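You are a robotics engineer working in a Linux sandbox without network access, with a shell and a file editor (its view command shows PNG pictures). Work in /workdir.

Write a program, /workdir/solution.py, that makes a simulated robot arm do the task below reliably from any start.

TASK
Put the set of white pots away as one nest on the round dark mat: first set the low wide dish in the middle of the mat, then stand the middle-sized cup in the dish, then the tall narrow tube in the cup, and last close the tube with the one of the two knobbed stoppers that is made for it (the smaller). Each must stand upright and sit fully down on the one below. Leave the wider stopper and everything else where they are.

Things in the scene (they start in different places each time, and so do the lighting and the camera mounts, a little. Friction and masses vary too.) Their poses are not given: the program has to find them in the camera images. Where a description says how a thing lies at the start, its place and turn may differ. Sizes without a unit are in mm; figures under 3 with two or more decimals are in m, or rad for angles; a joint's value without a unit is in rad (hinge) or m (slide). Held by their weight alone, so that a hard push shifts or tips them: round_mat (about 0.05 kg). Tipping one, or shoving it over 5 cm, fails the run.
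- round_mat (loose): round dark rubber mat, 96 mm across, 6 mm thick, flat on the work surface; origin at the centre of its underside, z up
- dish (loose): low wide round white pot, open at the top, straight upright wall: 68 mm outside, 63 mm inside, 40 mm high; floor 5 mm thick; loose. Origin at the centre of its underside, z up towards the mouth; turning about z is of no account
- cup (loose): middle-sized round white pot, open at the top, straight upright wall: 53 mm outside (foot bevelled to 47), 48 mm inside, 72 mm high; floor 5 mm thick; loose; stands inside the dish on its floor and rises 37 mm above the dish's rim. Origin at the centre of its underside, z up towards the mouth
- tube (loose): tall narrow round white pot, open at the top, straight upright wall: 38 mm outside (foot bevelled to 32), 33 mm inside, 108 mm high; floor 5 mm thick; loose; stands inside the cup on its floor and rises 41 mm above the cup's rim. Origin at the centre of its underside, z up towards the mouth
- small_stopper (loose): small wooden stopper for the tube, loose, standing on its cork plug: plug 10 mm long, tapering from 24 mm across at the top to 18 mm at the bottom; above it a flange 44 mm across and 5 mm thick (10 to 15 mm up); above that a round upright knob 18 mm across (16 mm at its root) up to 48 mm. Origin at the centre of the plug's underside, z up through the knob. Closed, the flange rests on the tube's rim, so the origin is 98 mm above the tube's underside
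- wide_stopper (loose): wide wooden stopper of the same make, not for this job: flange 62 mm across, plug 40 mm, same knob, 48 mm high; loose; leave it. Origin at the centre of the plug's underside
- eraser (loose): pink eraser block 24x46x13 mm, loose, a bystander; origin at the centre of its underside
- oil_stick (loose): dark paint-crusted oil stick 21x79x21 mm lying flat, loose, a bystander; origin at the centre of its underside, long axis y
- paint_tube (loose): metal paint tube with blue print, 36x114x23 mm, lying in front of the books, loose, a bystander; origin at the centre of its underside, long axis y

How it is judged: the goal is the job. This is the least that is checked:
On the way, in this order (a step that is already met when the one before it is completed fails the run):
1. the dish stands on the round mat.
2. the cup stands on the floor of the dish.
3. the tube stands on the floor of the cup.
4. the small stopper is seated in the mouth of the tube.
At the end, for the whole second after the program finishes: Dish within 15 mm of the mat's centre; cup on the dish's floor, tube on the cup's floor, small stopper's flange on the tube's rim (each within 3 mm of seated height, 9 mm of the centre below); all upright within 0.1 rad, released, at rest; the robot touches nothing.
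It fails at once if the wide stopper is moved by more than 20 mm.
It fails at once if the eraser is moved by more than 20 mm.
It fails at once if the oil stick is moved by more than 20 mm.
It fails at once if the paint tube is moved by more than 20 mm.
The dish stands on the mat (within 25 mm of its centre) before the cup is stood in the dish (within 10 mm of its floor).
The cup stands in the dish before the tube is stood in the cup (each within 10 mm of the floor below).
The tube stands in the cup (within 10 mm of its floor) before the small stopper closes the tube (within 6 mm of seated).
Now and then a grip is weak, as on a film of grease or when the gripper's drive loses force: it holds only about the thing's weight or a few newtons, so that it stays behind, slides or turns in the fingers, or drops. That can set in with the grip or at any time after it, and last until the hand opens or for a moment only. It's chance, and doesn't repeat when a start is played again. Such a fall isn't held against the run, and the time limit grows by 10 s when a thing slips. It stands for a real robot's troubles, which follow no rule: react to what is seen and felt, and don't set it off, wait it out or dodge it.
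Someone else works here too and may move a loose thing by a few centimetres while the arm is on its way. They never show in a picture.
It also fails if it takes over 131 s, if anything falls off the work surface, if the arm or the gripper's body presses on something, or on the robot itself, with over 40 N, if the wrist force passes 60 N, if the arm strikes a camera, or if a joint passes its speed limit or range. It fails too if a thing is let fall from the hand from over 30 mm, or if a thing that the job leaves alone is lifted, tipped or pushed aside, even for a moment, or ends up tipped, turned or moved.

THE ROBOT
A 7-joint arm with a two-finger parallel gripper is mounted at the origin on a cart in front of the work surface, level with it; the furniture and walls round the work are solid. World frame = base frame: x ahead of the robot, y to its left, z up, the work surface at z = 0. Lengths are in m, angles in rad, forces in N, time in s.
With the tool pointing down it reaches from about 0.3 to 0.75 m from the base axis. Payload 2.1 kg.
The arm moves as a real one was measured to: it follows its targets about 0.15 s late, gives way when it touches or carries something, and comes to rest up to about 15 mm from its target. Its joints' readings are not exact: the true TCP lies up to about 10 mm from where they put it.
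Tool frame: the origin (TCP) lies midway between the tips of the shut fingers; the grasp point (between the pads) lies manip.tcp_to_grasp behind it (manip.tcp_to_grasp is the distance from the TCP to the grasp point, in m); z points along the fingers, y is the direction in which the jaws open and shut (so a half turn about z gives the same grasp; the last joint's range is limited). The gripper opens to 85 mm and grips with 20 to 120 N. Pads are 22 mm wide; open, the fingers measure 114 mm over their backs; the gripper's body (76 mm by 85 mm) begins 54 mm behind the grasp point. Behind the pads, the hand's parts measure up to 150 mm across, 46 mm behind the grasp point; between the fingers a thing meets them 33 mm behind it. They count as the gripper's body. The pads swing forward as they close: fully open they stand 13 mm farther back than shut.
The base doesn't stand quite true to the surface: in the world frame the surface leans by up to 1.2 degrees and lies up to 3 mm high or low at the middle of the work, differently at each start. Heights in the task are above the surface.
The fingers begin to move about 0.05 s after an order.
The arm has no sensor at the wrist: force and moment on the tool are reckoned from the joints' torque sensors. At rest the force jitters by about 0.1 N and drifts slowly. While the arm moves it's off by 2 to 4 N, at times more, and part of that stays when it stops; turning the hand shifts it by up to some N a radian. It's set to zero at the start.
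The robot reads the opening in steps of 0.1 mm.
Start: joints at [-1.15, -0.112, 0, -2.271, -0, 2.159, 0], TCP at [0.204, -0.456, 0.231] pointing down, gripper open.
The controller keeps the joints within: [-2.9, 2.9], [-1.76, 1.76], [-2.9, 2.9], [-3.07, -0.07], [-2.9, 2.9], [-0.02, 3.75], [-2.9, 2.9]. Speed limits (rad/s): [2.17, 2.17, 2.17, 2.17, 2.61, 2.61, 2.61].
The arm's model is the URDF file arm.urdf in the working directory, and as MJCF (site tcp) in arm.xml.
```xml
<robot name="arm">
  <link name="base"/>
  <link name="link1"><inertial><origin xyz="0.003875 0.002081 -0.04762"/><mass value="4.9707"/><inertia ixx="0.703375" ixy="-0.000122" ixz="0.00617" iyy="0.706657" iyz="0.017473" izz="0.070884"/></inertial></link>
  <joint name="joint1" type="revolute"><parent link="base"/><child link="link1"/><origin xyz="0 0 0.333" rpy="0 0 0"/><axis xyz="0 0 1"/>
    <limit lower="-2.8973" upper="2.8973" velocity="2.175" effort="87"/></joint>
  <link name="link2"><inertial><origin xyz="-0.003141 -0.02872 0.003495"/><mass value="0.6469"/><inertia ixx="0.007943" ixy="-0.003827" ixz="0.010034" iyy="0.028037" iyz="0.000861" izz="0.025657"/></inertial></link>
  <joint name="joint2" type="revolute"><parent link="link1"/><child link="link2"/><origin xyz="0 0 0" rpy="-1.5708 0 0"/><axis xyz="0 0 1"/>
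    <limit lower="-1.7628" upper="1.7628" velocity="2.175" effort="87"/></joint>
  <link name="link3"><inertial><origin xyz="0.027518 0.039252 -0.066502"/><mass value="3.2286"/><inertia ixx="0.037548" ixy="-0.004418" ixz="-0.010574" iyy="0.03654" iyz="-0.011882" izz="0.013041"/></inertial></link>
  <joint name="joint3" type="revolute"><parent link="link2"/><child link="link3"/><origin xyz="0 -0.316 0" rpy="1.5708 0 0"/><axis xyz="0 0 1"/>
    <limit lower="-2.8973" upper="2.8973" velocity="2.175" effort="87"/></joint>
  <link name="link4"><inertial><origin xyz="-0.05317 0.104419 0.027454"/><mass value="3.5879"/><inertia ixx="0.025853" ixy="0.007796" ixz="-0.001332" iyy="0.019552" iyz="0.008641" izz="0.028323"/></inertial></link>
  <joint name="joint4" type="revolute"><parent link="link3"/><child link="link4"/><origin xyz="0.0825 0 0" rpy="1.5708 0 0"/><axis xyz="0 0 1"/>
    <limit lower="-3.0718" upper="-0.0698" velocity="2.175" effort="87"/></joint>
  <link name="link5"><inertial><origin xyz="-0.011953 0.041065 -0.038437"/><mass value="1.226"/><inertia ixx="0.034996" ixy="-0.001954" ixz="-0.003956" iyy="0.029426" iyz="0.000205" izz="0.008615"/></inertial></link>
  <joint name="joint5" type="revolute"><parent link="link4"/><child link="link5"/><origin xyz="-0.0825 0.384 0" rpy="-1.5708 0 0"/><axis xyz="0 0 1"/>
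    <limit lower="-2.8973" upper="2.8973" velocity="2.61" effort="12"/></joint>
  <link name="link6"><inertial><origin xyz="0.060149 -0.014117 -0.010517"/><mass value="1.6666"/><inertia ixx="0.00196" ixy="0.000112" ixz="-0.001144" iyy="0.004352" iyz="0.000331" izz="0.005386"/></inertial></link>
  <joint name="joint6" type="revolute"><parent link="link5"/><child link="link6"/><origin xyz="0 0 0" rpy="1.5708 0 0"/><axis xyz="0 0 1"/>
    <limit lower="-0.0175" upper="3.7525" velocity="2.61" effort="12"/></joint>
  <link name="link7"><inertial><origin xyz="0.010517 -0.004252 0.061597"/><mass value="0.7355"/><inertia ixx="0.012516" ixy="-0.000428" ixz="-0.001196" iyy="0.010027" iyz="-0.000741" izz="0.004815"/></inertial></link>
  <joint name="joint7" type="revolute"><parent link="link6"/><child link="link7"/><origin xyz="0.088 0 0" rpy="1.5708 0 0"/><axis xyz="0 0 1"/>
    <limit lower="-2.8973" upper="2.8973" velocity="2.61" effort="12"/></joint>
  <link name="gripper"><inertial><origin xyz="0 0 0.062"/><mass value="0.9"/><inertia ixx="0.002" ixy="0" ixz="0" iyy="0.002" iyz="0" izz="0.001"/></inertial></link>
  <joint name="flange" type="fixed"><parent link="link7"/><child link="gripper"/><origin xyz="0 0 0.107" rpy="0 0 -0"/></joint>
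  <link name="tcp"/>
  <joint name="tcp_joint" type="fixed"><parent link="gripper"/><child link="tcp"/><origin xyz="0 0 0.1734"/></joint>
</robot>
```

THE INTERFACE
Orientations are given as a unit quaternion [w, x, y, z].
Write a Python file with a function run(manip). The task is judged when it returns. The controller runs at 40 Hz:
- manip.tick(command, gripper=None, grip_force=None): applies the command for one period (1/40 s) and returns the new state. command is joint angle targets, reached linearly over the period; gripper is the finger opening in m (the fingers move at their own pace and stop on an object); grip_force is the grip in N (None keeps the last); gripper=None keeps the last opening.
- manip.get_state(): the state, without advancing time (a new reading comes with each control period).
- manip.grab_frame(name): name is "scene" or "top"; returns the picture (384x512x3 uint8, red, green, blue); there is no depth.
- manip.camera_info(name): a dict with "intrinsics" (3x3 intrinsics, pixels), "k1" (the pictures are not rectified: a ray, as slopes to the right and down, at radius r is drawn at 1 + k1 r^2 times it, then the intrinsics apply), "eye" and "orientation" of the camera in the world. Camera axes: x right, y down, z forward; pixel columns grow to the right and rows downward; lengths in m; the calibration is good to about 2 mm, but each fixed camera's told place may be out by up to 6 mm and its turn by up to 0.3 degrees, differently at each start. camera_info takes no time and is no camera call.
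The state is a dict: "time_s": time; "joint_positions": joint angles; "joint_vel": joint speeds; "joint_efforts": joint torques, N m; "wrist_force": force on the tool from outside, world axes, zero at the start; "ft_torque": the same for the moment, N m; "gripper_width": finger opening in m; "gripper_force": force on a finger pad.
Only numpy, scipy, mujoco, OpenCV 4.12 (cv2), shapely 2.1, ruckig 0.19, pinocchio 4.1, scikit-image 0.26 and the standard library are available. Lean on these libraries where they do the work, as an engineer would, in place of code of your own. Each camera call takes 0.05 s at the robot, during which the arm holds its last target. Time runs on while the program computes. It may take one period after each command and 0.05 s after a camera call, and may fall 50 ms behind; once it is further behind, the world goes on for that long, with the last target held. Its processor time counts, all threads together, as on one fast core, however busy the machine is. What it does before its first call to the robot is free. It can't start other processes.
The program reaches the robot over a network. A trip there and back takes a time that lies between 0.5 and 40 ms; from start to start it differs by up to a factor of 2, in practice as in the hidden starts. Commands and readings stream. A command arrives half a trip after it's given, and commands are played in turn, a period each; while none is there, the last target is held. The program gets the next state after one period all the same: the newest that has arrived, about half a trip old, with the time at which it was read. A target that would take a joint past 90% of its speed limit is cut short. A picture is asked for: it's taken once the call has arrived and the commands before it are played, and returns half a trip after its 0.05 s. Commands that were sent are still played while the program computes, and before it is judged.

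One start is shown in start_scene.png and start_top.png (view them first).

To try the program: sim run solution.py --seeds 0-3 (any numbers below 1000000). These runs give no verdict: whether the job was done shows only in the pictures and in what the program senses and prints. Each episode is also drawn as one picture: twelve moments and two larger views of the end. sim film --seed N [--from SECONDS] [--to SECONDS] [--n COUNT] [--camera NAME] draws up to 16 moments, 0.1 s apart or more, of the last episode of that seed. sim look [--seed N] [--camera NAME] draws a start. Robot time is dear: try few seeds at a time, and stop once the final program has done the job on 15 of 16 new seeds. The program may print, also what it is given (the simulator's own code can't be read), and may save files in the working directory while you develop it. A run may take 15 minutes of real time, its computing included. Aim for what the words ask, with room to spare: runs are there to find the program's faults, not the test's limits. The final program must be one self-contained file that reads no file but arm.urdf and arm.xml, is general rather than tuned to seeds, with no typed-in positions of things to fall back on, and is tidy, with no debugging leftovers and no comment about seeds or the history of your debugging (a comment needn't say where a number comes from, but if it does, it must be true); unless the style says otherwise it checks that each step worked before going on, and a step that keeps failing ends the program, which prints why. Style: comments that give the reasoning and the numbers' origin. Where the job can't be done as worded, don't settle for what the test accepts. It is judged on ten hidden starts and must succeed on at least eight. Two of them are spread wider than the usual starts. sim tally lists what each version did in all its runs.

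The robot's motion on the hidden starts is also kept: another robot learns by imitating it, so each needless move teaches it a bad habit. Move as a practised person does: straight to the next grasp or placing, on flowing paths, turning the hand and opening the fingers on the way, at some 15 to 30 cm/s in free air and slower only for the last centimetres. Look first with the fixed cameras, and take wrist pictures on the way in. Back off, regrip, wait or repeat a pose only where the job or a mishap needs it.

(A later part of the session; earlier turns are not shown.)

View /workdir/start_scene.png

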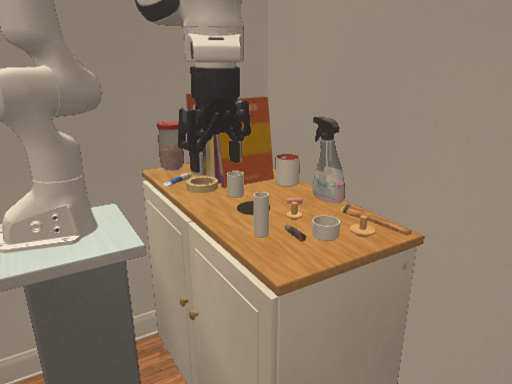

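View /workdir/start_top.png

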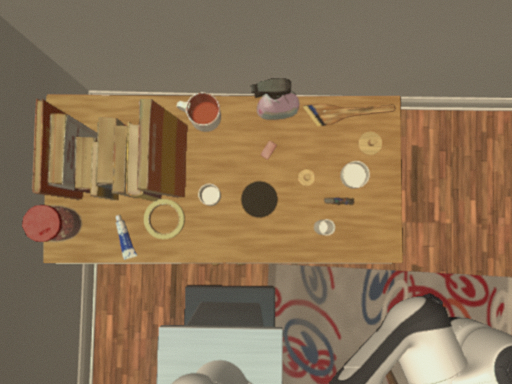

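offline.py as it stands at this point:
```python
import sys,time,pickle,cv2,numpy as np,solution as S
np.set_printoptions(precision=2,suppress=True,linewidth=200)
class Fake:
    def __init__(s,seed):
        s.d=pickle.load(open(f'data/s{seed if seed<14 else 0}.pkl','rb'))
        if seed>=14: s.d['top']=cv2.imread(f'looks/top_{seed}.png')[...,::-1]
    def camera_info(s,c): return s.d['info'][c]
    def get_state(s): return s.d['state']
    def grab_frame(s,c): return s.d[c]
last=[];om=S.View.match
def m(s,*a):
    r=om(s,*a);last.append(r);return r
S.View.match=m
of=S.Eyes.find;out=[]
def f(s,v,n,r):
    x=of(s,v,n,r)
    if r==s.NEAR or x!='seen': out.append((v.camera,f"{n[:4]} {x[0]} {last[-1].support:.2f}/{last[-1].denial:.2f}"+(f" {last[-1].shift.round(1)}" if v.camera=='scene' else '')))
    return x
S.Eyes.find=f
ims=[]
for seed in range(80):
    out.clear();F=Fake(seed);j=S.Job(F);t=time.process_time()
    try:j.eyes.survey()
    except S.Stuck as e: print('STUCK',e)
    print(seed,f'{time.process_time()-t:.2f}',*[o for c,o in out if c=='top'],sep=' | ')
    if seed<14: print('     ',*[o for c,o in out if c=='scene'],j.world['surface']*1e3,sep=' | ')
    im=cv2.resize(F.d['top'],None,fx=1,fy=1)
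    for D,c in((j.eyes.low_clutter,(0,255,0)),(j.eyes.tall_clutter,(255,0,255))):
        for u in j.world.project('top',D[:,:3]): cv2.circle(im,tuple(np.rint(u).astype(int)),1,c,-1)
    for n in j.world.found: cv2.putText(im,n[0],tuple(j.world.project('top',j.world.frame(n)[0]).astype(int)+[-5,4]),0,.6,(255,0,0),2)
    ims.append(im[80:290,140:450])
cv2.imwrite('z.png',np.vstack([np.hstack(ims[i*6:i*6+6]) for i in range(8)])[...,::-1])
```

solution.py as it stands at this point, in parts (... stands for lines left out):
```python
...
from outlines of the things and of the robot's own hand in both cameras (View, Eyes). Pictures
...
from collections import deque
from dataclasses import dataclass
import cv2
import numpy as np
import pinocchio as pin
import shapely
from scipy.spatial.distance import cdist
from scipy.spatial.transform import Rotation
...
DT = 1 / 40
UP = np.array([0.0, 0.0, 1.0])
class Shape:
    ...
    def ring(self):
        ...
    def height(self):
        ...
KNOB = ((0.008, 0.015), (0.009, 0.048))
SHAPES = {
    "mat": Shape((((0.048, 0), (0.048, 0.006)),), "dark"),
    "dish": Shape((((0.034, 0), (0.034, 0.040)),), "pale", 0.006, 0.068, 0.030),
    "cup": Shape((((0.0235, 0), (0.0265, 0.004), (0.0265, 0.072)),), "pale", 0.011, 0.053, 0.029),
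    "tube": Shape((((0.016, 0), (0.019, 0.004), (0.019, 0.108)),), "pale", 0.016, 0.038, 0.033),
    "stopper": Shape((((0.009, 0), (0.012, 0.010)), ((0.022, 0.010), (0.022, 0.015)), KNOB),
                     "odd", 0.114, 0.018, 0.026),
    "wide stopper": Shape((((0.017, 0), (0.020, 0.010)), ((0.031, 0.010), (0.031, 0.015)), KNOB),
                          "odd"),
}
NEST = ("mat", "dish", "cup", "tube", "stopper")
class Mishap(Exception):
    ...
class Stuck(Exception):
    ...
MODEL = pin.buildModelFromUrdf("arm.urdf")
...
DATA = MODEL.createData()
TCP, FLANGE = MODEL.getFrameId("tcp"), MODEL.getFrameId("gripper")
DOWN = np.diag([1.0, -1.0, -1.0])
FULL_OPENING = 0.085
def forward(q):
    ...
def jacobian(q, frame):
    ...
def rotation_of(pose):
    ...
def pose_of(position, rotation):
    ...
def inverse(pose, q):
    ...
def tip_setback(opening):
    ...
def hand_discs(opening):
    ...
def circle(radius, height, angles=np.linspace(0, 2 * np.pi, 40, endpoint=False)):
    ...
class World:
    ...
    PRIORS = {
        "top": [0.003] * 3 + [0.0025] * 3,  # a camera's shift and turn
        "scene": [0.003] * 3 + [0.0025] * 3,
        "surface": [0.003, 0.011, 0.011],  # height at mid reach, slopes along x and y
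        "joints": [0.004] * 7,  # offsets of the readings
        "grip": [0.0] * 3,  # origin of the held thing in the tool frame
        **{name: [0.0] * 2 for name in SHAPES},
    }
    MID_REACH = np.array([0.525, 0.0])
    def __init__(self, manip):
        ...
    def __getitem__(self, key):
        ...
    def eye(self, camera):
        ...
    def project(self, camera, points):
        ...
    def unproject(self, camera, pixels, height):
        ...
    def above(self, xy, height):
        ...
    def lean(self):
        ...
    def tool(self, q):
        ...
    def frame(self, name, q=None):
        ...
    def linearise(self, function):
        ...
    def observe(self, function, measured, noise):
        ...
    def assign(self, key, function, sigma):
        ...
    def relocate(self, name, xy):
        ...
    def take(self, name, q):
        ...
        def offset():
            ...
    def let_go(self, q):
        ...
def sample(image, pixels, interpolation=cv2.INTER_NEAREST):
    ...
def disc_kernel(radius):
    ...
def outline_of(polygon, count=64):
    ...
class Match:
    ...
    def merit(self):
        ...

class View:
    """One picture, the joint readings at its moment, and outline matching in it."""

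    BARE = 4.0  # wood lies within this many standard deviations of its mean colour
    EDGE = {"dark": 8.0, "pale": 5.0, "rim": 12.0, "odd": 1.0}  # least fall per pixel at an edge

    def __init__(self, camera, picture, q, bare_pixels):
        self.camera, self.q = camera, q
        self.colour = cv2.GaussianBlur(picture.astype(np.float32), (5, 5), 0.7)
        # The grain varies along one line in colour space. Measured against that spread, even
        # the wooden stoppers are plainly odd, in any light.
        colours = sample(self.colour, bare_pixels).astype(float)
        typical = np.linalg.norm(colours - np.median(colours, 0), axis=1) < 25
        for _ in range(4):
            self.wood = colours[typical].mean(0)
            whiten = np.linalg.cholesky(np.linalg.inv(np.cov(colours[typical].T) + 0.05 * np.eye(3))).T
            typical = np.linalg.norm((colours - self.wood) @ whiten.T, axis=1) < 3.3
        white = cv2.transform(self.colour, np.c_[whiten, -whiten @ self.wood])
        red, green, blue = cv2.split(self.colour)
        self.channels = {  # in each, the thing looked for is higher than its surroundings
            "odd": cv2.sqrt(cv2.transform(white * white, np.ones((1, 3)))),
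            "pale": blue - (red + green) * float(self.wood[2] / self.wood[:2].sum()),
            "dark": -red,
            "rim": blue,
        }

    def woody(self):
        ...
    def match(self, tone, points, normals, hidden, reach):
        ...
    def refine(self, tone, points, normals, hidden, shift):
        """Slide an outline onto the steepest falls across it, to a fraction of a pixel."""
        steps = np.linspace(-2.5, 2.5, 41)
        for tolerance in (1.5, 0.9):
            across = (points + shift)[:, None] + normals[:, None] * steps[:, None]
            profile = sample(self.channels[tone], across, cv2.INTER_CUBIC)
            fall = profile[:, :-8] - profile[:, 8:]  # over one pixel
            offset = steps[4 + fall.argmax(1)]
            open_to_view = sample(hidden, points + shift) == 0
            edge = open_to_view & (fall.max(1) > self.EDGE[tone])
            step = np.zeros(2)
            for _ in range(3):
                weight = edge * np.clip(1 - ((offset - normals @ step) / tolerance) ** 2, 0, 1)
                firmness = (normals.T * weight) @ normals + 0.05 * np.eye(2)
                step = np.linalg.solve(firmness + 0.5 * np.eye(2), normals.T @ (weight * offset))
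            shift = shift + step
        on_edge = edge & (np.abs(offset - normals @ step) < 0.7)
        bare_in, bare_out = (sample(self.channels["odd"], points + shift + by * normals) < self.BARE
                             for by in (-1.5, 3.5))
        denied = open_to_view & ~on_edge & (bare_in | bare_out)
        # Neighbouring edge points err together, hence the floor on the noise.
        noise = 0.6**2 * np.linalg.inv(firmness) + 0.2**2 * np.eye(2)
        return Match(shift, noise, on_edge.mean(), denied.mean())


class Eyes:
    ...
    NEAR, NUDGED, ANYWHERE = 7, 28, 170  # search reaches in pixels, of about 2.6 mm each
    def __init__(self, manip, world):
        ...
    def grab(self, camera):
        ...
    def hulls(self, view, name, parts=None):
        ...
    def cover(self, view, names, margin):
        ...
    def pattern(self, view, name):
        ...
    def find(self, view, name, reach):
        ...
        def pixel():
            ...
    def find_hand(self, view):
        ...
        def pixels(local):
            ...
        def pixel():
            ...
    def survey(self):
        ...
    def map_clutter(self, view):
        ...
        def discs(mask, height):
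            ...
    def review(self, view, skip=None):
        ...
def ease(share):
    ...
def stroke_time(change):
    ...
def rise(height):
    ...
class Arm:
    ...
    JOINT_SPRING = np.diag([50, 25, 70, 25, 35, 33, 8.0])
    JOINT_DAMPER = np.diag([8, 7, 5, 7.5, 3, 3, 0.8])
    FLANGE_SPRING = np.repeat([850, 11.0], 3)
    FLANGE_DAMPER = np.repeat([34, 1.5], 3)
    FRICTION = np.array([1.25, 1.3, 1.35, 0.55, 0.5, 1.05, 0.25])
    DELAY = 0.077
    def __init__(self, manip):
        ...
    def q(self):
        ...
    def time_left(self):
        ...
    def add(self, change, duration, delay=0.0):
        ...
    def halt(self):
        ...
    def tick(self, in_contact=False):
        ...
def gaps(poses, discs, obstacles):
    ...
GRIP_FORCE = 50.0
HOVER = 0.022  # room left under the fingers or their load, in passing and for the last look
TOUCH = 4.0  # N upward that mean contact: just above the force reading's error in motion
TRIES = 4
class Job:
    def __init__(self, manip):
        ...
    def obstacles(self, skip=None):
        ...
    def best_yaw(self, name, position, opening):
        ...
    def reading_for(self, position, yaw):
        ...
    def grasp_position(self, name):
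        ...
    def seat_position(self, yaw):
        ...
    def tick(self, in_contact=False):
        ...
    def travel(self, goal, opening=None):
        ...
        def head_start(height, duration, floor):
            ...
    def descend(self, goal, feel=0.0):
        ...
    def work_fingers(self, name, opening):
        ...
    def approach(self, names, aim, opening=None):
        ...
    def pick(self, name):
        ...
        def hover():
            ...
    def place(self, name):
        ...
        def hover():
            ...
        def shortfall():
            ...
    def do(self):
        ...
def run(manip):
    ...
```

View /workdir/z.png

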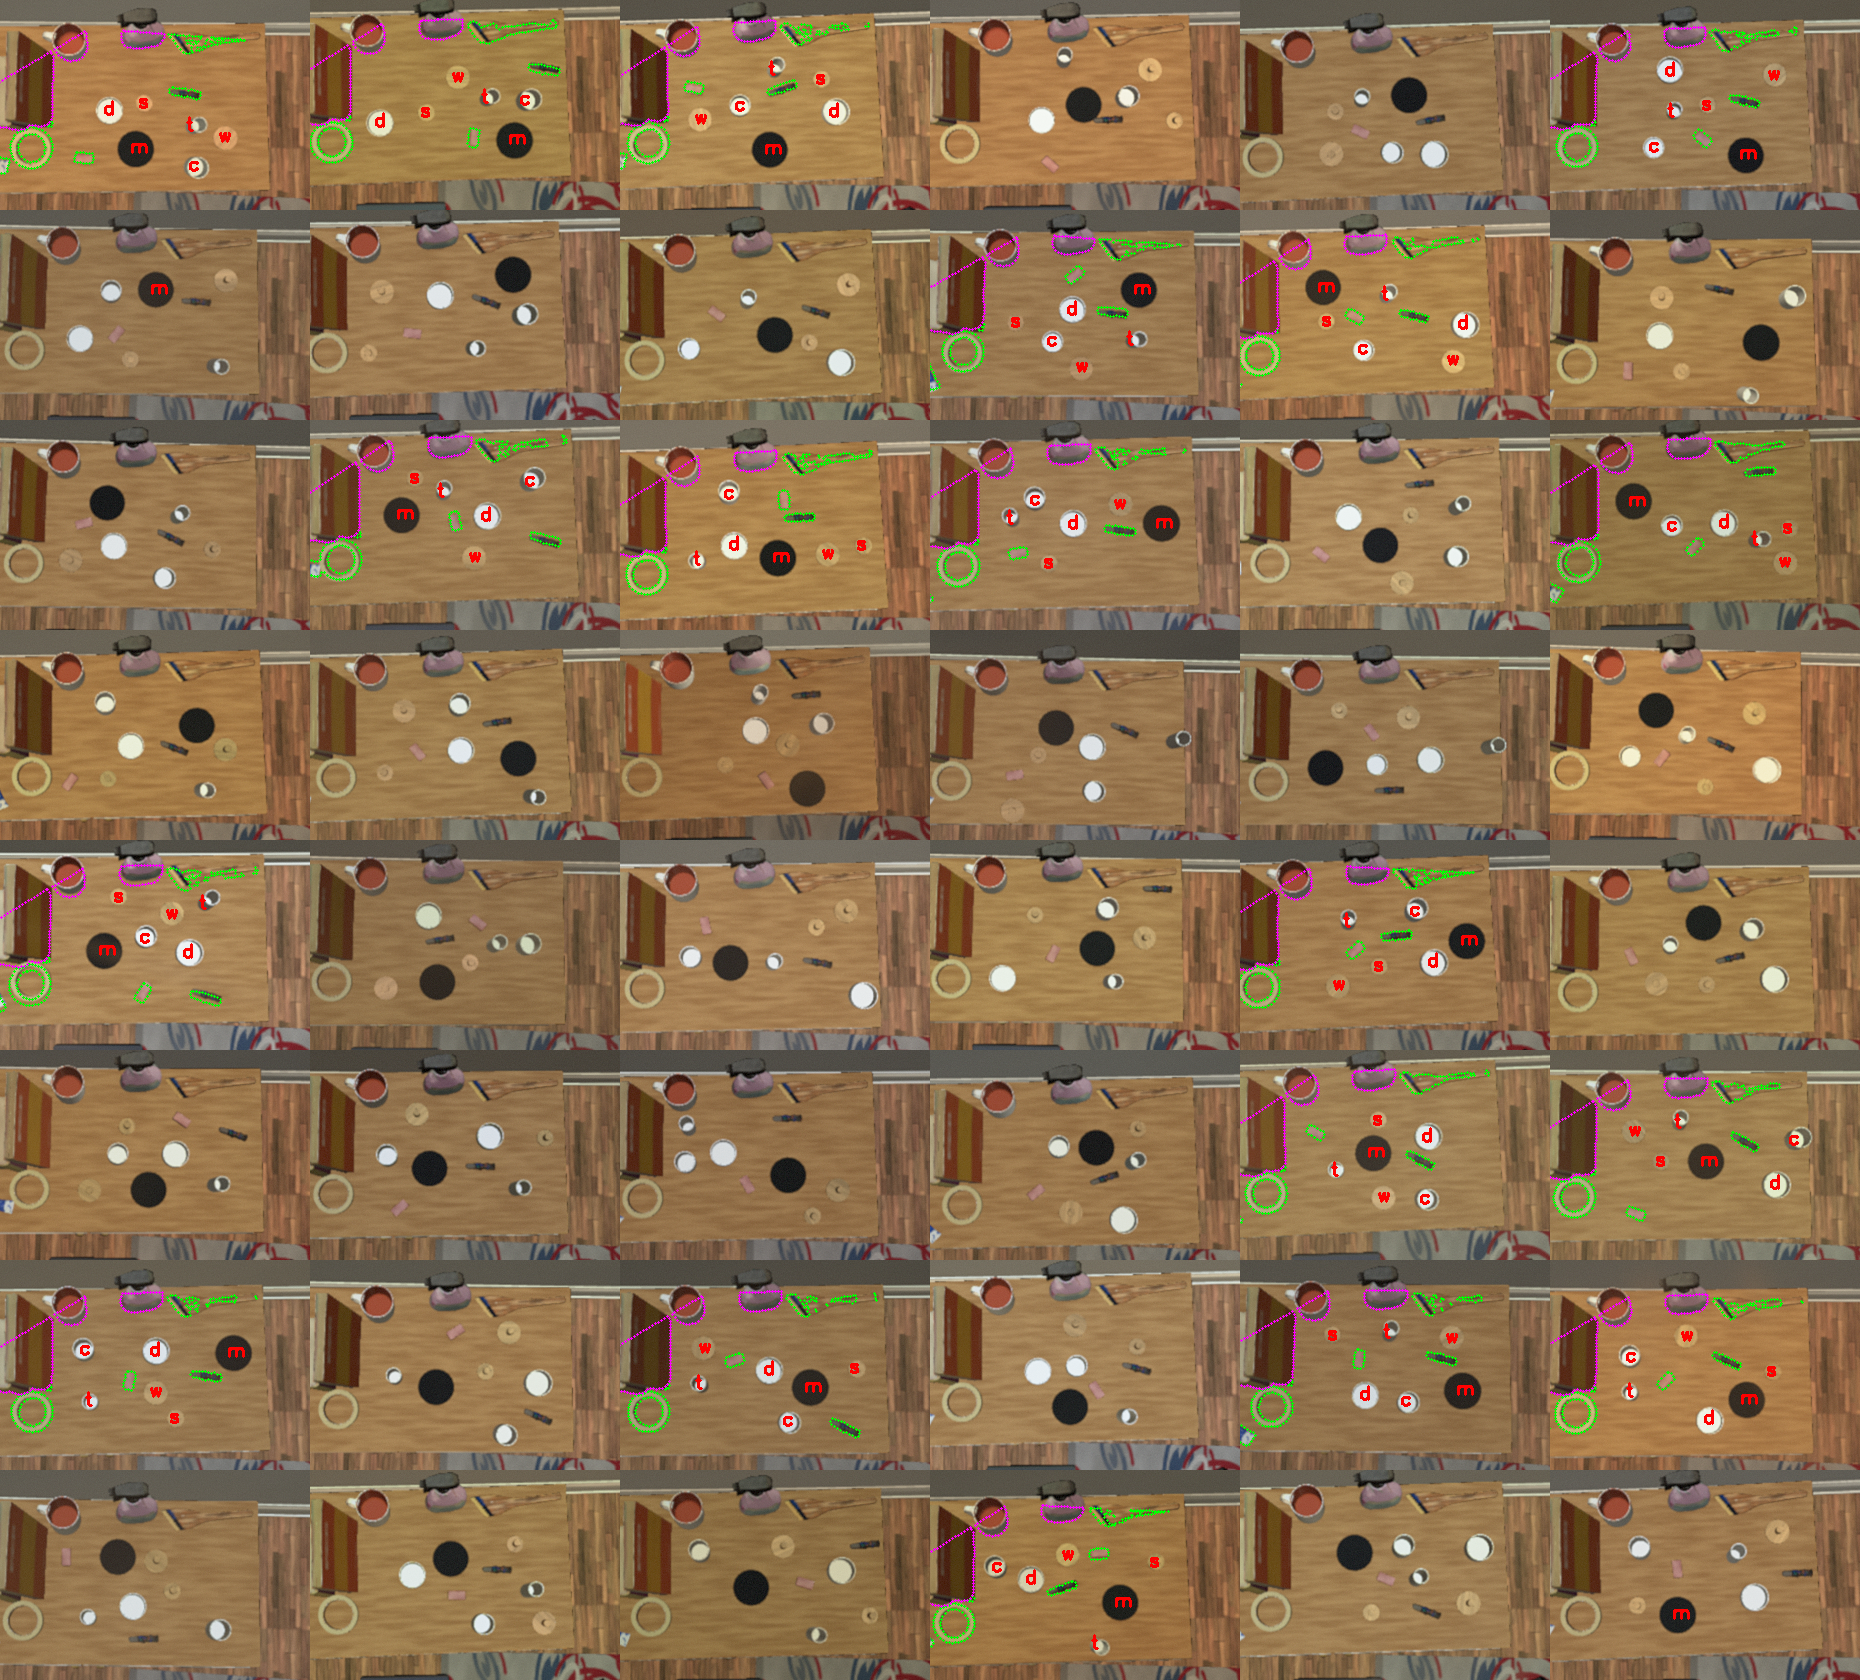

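```bash
cd /workdir; python - <<'E'
s=open('solution.py').read()
a=s.index("        steps = np.linspace(-2.5, 2.5, 41)");b=s.index("        bare_in, bare_out")
s=s[:a]+'''        steps = np.linspace(-3, 3, 25)
        points = points + self.BLEED[tone] * normals
        for tolerance in (1.5, 0.9):
            across = (points + shift)[:, None] + normals[:, None] * steps[:, None]
            profile = sample(self.channels[tone], across, cv2.INTER_LINEAR)
            fall = profile[:, :-4] - profile[:, 4:]  # over one pixel
            crest = np.clip(fall - 0.6 * fall.max(1, keepdims=True), 1e-9, None)
            offset = crest @ steps[2:-2] / crest.sum(1)
            open_to_view = sample(hidden, points + shift) == 0
            edge = open_to_view & (fall.max(1) > self.EDGE[tone])
            step = np.zeros(2)
            for _ in range(3):
                weight = edge * np.clip(1 - ((offset - normals @ step) / tolerance) ** 2, 0, 1)
                firmness = (normals.T * weight) @ normals + 0.05 * np.eye(2)
                step = np.linalg.solve(firmness + 0.5 * np.eye(2), normals.T @ (weight * offset))
            shift = shift + step
        on_edge = edge & (np.abs(offset - normals @ step) < 0.7)
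        self.dbg=((offset - normals @ step)[edge],normals[edge],fall.max(1)[edge])
'''+s[b:]
s=s.replace('''    def __init__(self, camera, picture''','''    BLEED = {"dark": 0, "pale": 0, "rim": 0, "odd": 0}

    def __init__(self, camera, picture''')
open('solution.py','w').write(s)
s=open('offline.py').read()
s=s.replace("    return x\n","    if r==s.NEAR and x=='seen':st.setdefault((v.camera,n),[]).append((np.median(v.dbg[0]),np.median(abs(v.dbg[0]-np.median(v.dbg[0])))*1.5,np.median(v.dbg[2]),last[-1].support,last[-1].denial,*last[-1].shift))\n    return x\nst={}\n")
s=s.replace("    print(seed,f'","    if len(j.world.found)<6: print(seed,f'")
s+="for k,v in st.items():print(k,len(v),np.mean(v,0),np.min(v,0)[:4],np.max(v,0)[:5])\n"
open('offline.py','w').write(s)
E
OMP_NUM_THREADS=1 python offline.py
```

```text
STUCK the dish is nowhere to be seen
0 | 0.04 | mat s 1.00/0.00 | dish g 0.66/0.34
      | [-0.  0. -0.]
STUCK the dish is nowhere to be seen
1 | 0.04 | mat s 1.00/0.00 | dish g 0.69/0.31
      | [-0.  0.  0.]
      | mat s 1.00/0.00 [-2.7 -0.2] | dish s 0.89/0.02 [0.1 0.4] | cup s 0.97/0.03 [-0.5 -1.2] | tube s 0.66/0.00 [-0.3  0.2] | stop s 0.67/0.17 [0.6 1.1] | wide s 0.80/0.00 [0.3 0.3] | [ 3.41  2.17 13.13]
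STUCK the dish is nowhere to be seen
3 | 0.04 | mat s 1.00/0.00 | dish g 0.27/0.00
      | [-0. -0. -0.]
STUCK the mat is nowhere to be seen
4 | 0.02 | mat g 0.39/0.00
      | [0. 0. 0.]
      | mat s 1.00/0.00 [-0.7  1.6] | dish s 0.84/0.00 [-1.1 -1.4] | cup s 1.00/0.00 [-0.5 -0.6] | tube s 1.00/0.00 [-0.5  0.1] | stop s 0.80/0.00 [0.5 0.6] | wide s 0.94/0.02 [0.6 0.5] | [ 1.26  0.28 18.91]
STUCK the dish is nowhere to be seen
6 | 0.04 | mat s 1.00/0.00 | dish g 0.33/0.00
      | [-0. -0.  0.]
STUCK the mat is nowhere to be seen
7 | 0.02 | mat g 0.72/0.28
      | [0. 0. 0.]
      | mat s 0.75/0.08 [ 0.1 -1. ] | dish s 0.75/0.03 [-0.6 -1.9] | cup s 0.89/0.00 [-0.2 -1.3] | tube s 0.77/0.00 [-0.3 -0.9] | stop h 0.06/0.12 [-4.7 -5. ] | wide s 0.67/0.09 [0.  1.1] | [  2.87 -14.29  -6.22]
STUCK the cup is nowhere to be seen
9 | 0.06 | mat s 1.00/0.00 | dish s 0.84/0.16 | cup g 0.72/0.28
      | [-0.    0.01 -0.  ]
STUCK the cup is nowhere to be seen
10 | 0.07 | mat s 1.00/0.00 | dish s 0.94/0.06 | cup g 0.70/0.30 | cup g 0.70/0.30
      | [-0. -0.  0.]
STUCK the mat is nowhere to be seen
11 | 0.03 | mat g 0.72/0.28
      | [0. 0. 0.]
STUCK the mat is nowhere to be seen
12 | 0.03 | mat g 0.44/0.00
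      | [0. 0. 0.]
STUCK the dish is nowhere to be seen
13 | 0.05 | mat s 1.00/0.00 | dish g 0.69/0.31 | dish g 0.69/0.31
      | [-0.  0.  0.]
STUCK the mat is nowhere to be seen
16 | 0.02 | mat g 0.38/0.00
STUCK the mat is nowhere to be seen
18 | 0.02 | mat g 0.39/0.00
STUCK the mat is nowhere to be seen
19 | 0.02 | mat g 0.42/0.00
STUCK the mat is nowhere to be seen
21 | 0.02 | mat g 0.41/0.00
STUCK the mat is nowhere to be seen
22 | 0.02 | mat g 0.33/0.00
STUCK the mat is nowhere to be seen
23 | 0.03 | mat g 0.34/0.00
STUCK the mat is nowhere to be seen
26 | 0.02 | mat g 0.50/0.17
STUCK the mat is nowhere to be seen
27 | 0.02 | mat g 0.44/0.00
STUCK the mat is nowhere to be seen
29 | 0.02 | mat g 0.39/0.00
STUCK the mat is nowhere to be seen
30 | 0.02 | mat g 0.30/0.00
STUCK the mat is nowhere to be seen
31 | 0.02 | mat g 0.31/0.00
STUCK the mat is nowhere to be seen
32 | 0.02 | mat g 0.33/0.00
STUCK the mat is nowhere to be seen
33 | 0.02 | mat g 0.33/0.00
STUCK the mat is nowhere to be seen
37 | 0.02 | mat g 0.31/0.00
STUCK the dish is nowhere to be seen
38 | 0.04 | mat s 1.00/0.00 | dish g 0.25/0.00
STUCK the dish is nowhere to be seen
41 | 0.04 | mat s 1.00/0.00 | dish g 0.70/0.30
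STUCK the mat is nowhere to be seen
42 | 0.02 | mat g 0.34/0.00
STUCK the mat is nowhere to be seen
43 | 0.02 | mat g 0.38/0.00
STUCK the mat is nowhere to be seen
44 | 0.02 | mat g 0.39/0.00
STUCK the dish is nowhere to be seen
45 | 0.04 | mat s 0.94/0.06 | dish g 0.67/0.33
STUCK the mat is nowhere to be seen
48 | 0.02 | mat g 0.33/0.00
STUCK the mat is nowhere to be seen
49 | 0.02 | mat g 0.30/0.00
STUCK the mat is nowhere to be seen
50 | 0.02 | mat g 0.34/0.00
STUCK the mat is nowhere to be seen
52 | 0.02 | mat g 0.33/0.00
STUCK the mat is nowhere to be seen
53 | 0.02 | mat g 0.52/0.19
STUCK the dish is nowhere to be seen
54 | 0.04 | mat s 0.89/0.11 | dish g 0.72/0.28
STUCK the dish is nowhere to be seen
55 | 0.04 | mat s 1.00/0.00 | dish g 0.67/0.33
STUCK the mat is nowhere to be seen
56 | 0.02 | mat g 0.30/0.00
STUCK the mat is nowhere to be seen
57 | 0.02 | mat g 0.39/0.00
STUCK the mat is nowhere to be seen
58 | 0.02 | mat g 0.34/0.00
STUCK the mat is nowhere to be seen
59 | 0.02 | mat g 0.28/0.00
STUCK the mat is nowhere to be seen
63 | 0.02 | mat g 0.28/0.00
STUCK the mat is nowhere to be seen
65 | 0.02 | mat g 0.38/0.00
STUCK the mat is nowhere to be seen
66 | 0.02 | mat g 0.36/0.00
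STUCK the mat is nowhere to be seen
67 | 0.02 | mat g 0.30/0.00
STUCK the mat is nowhere to be seen
68 | 0.02 | mat g 0.38/0.00
STUCK the mat is nowhere to be seen
69 | 0.02 | mat g 0.33/0.00
STUCK the mat is nowhere to be seen
72 | 0.02 | mat g 0.36/0.00
STUCK the mat is nowhere to be seen
73 | 0.02 | mat g 0.42/0.00
STUCK the mat is nowhere to be seen
75 | 0.02 | mat g 0.31/0.00
STUCK the mat is nowhere to be seen
77 | 0.02 | mat g 0.41/0.00
STUCK the mat is nowhere to be seen
78 | 0.02 | mat g 0.39/0.00
('top', 'mat') 39 [-0.37  0.08 41.22  0.98  0.02 -0.01 -0.01] [-0.64  0.06 28.82  0.73] [-0.07  0.11 50.06  1.    0.27]
('top', 'dish') 29 [ 0.09  0.25 38.96  0.87  0.13 -0.02  0.11] [-0.3   0.13 24.3   0.72] [ 0.41  0.44 49.46  1.    0.27]
('top', 'cup') 27 [ 0.24  0.19 34.6   0.93  0.07  0.01  0.04] [-0.23  0.09 23.9   0.72] [ 0.44  0.41 43.44  1.    0.28]
('top', 'tube') 27 [ 0.38  0.15 31.46  0.91  0.08 -0.01 -0.02] [ 0.23  0.07 14.82  0.75] [ 0.56  0.27 42.38  1.    0.22]
('top', 'stopper') 27 [-0.11  0.34  4.6   0.89  0.05  0.02 -0.01] [-0.51  0.14  2.44  0.48] [0.23 0.94 8.7  1.   0.14]
('top', 'wide stopper') 27 [-0.11  0.27  4.48  0.95  0.05 -0.   -0.01] [-0.49  0.11  2.67  0.77] [0.17 0.6  7.34 1.   0.23]
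('scene', 'mat') 6 [-0.14  0.15 63.5   0.81  0.02 -2.35  0.3 ] [-0.33  0.1  60.18  0.69] [ 0.09  0.23 71.82  1.    0.08]
('scene', 'dish') 5 [-0.08  0.25 22.64  0.76  0.03 -0.4   0.08] [-0.2   0.18 16.26  0.38] [ 0.2   0.41 27.54  0.92  0.08]
('scene', 'cup') 5 [-0.01  0.19 20.7   0.81  0.03 -0.99  0.29] [-0.1   0.15 15.45  0.45] [ 0.15  0.24 27.75  1.    0.09]
('scene', 'tube') 5 [-0.11  0.23 20.79  0.68  0.05  0.55 -0.38] [-0.34  0.12 15.2   0.36] [ 0.09  0.38 24.34  1.    0.16]
('scene', 'stopper') 2 [-0.05  0.3  11.68  0.73  0.09  0.55  0.87] [-0.12  0.24 11.1   0.67] [ 0.02  0.36 12.25  0.8   0.17]
('scene', 'wide stopper') 5 [-0.12  0.28 11.55  0.75  0.04 -2.03 -0.73] [-0.17  0.24  9.2   0.53] [-0.08  0.36 13.82  0.94  0.09]
```

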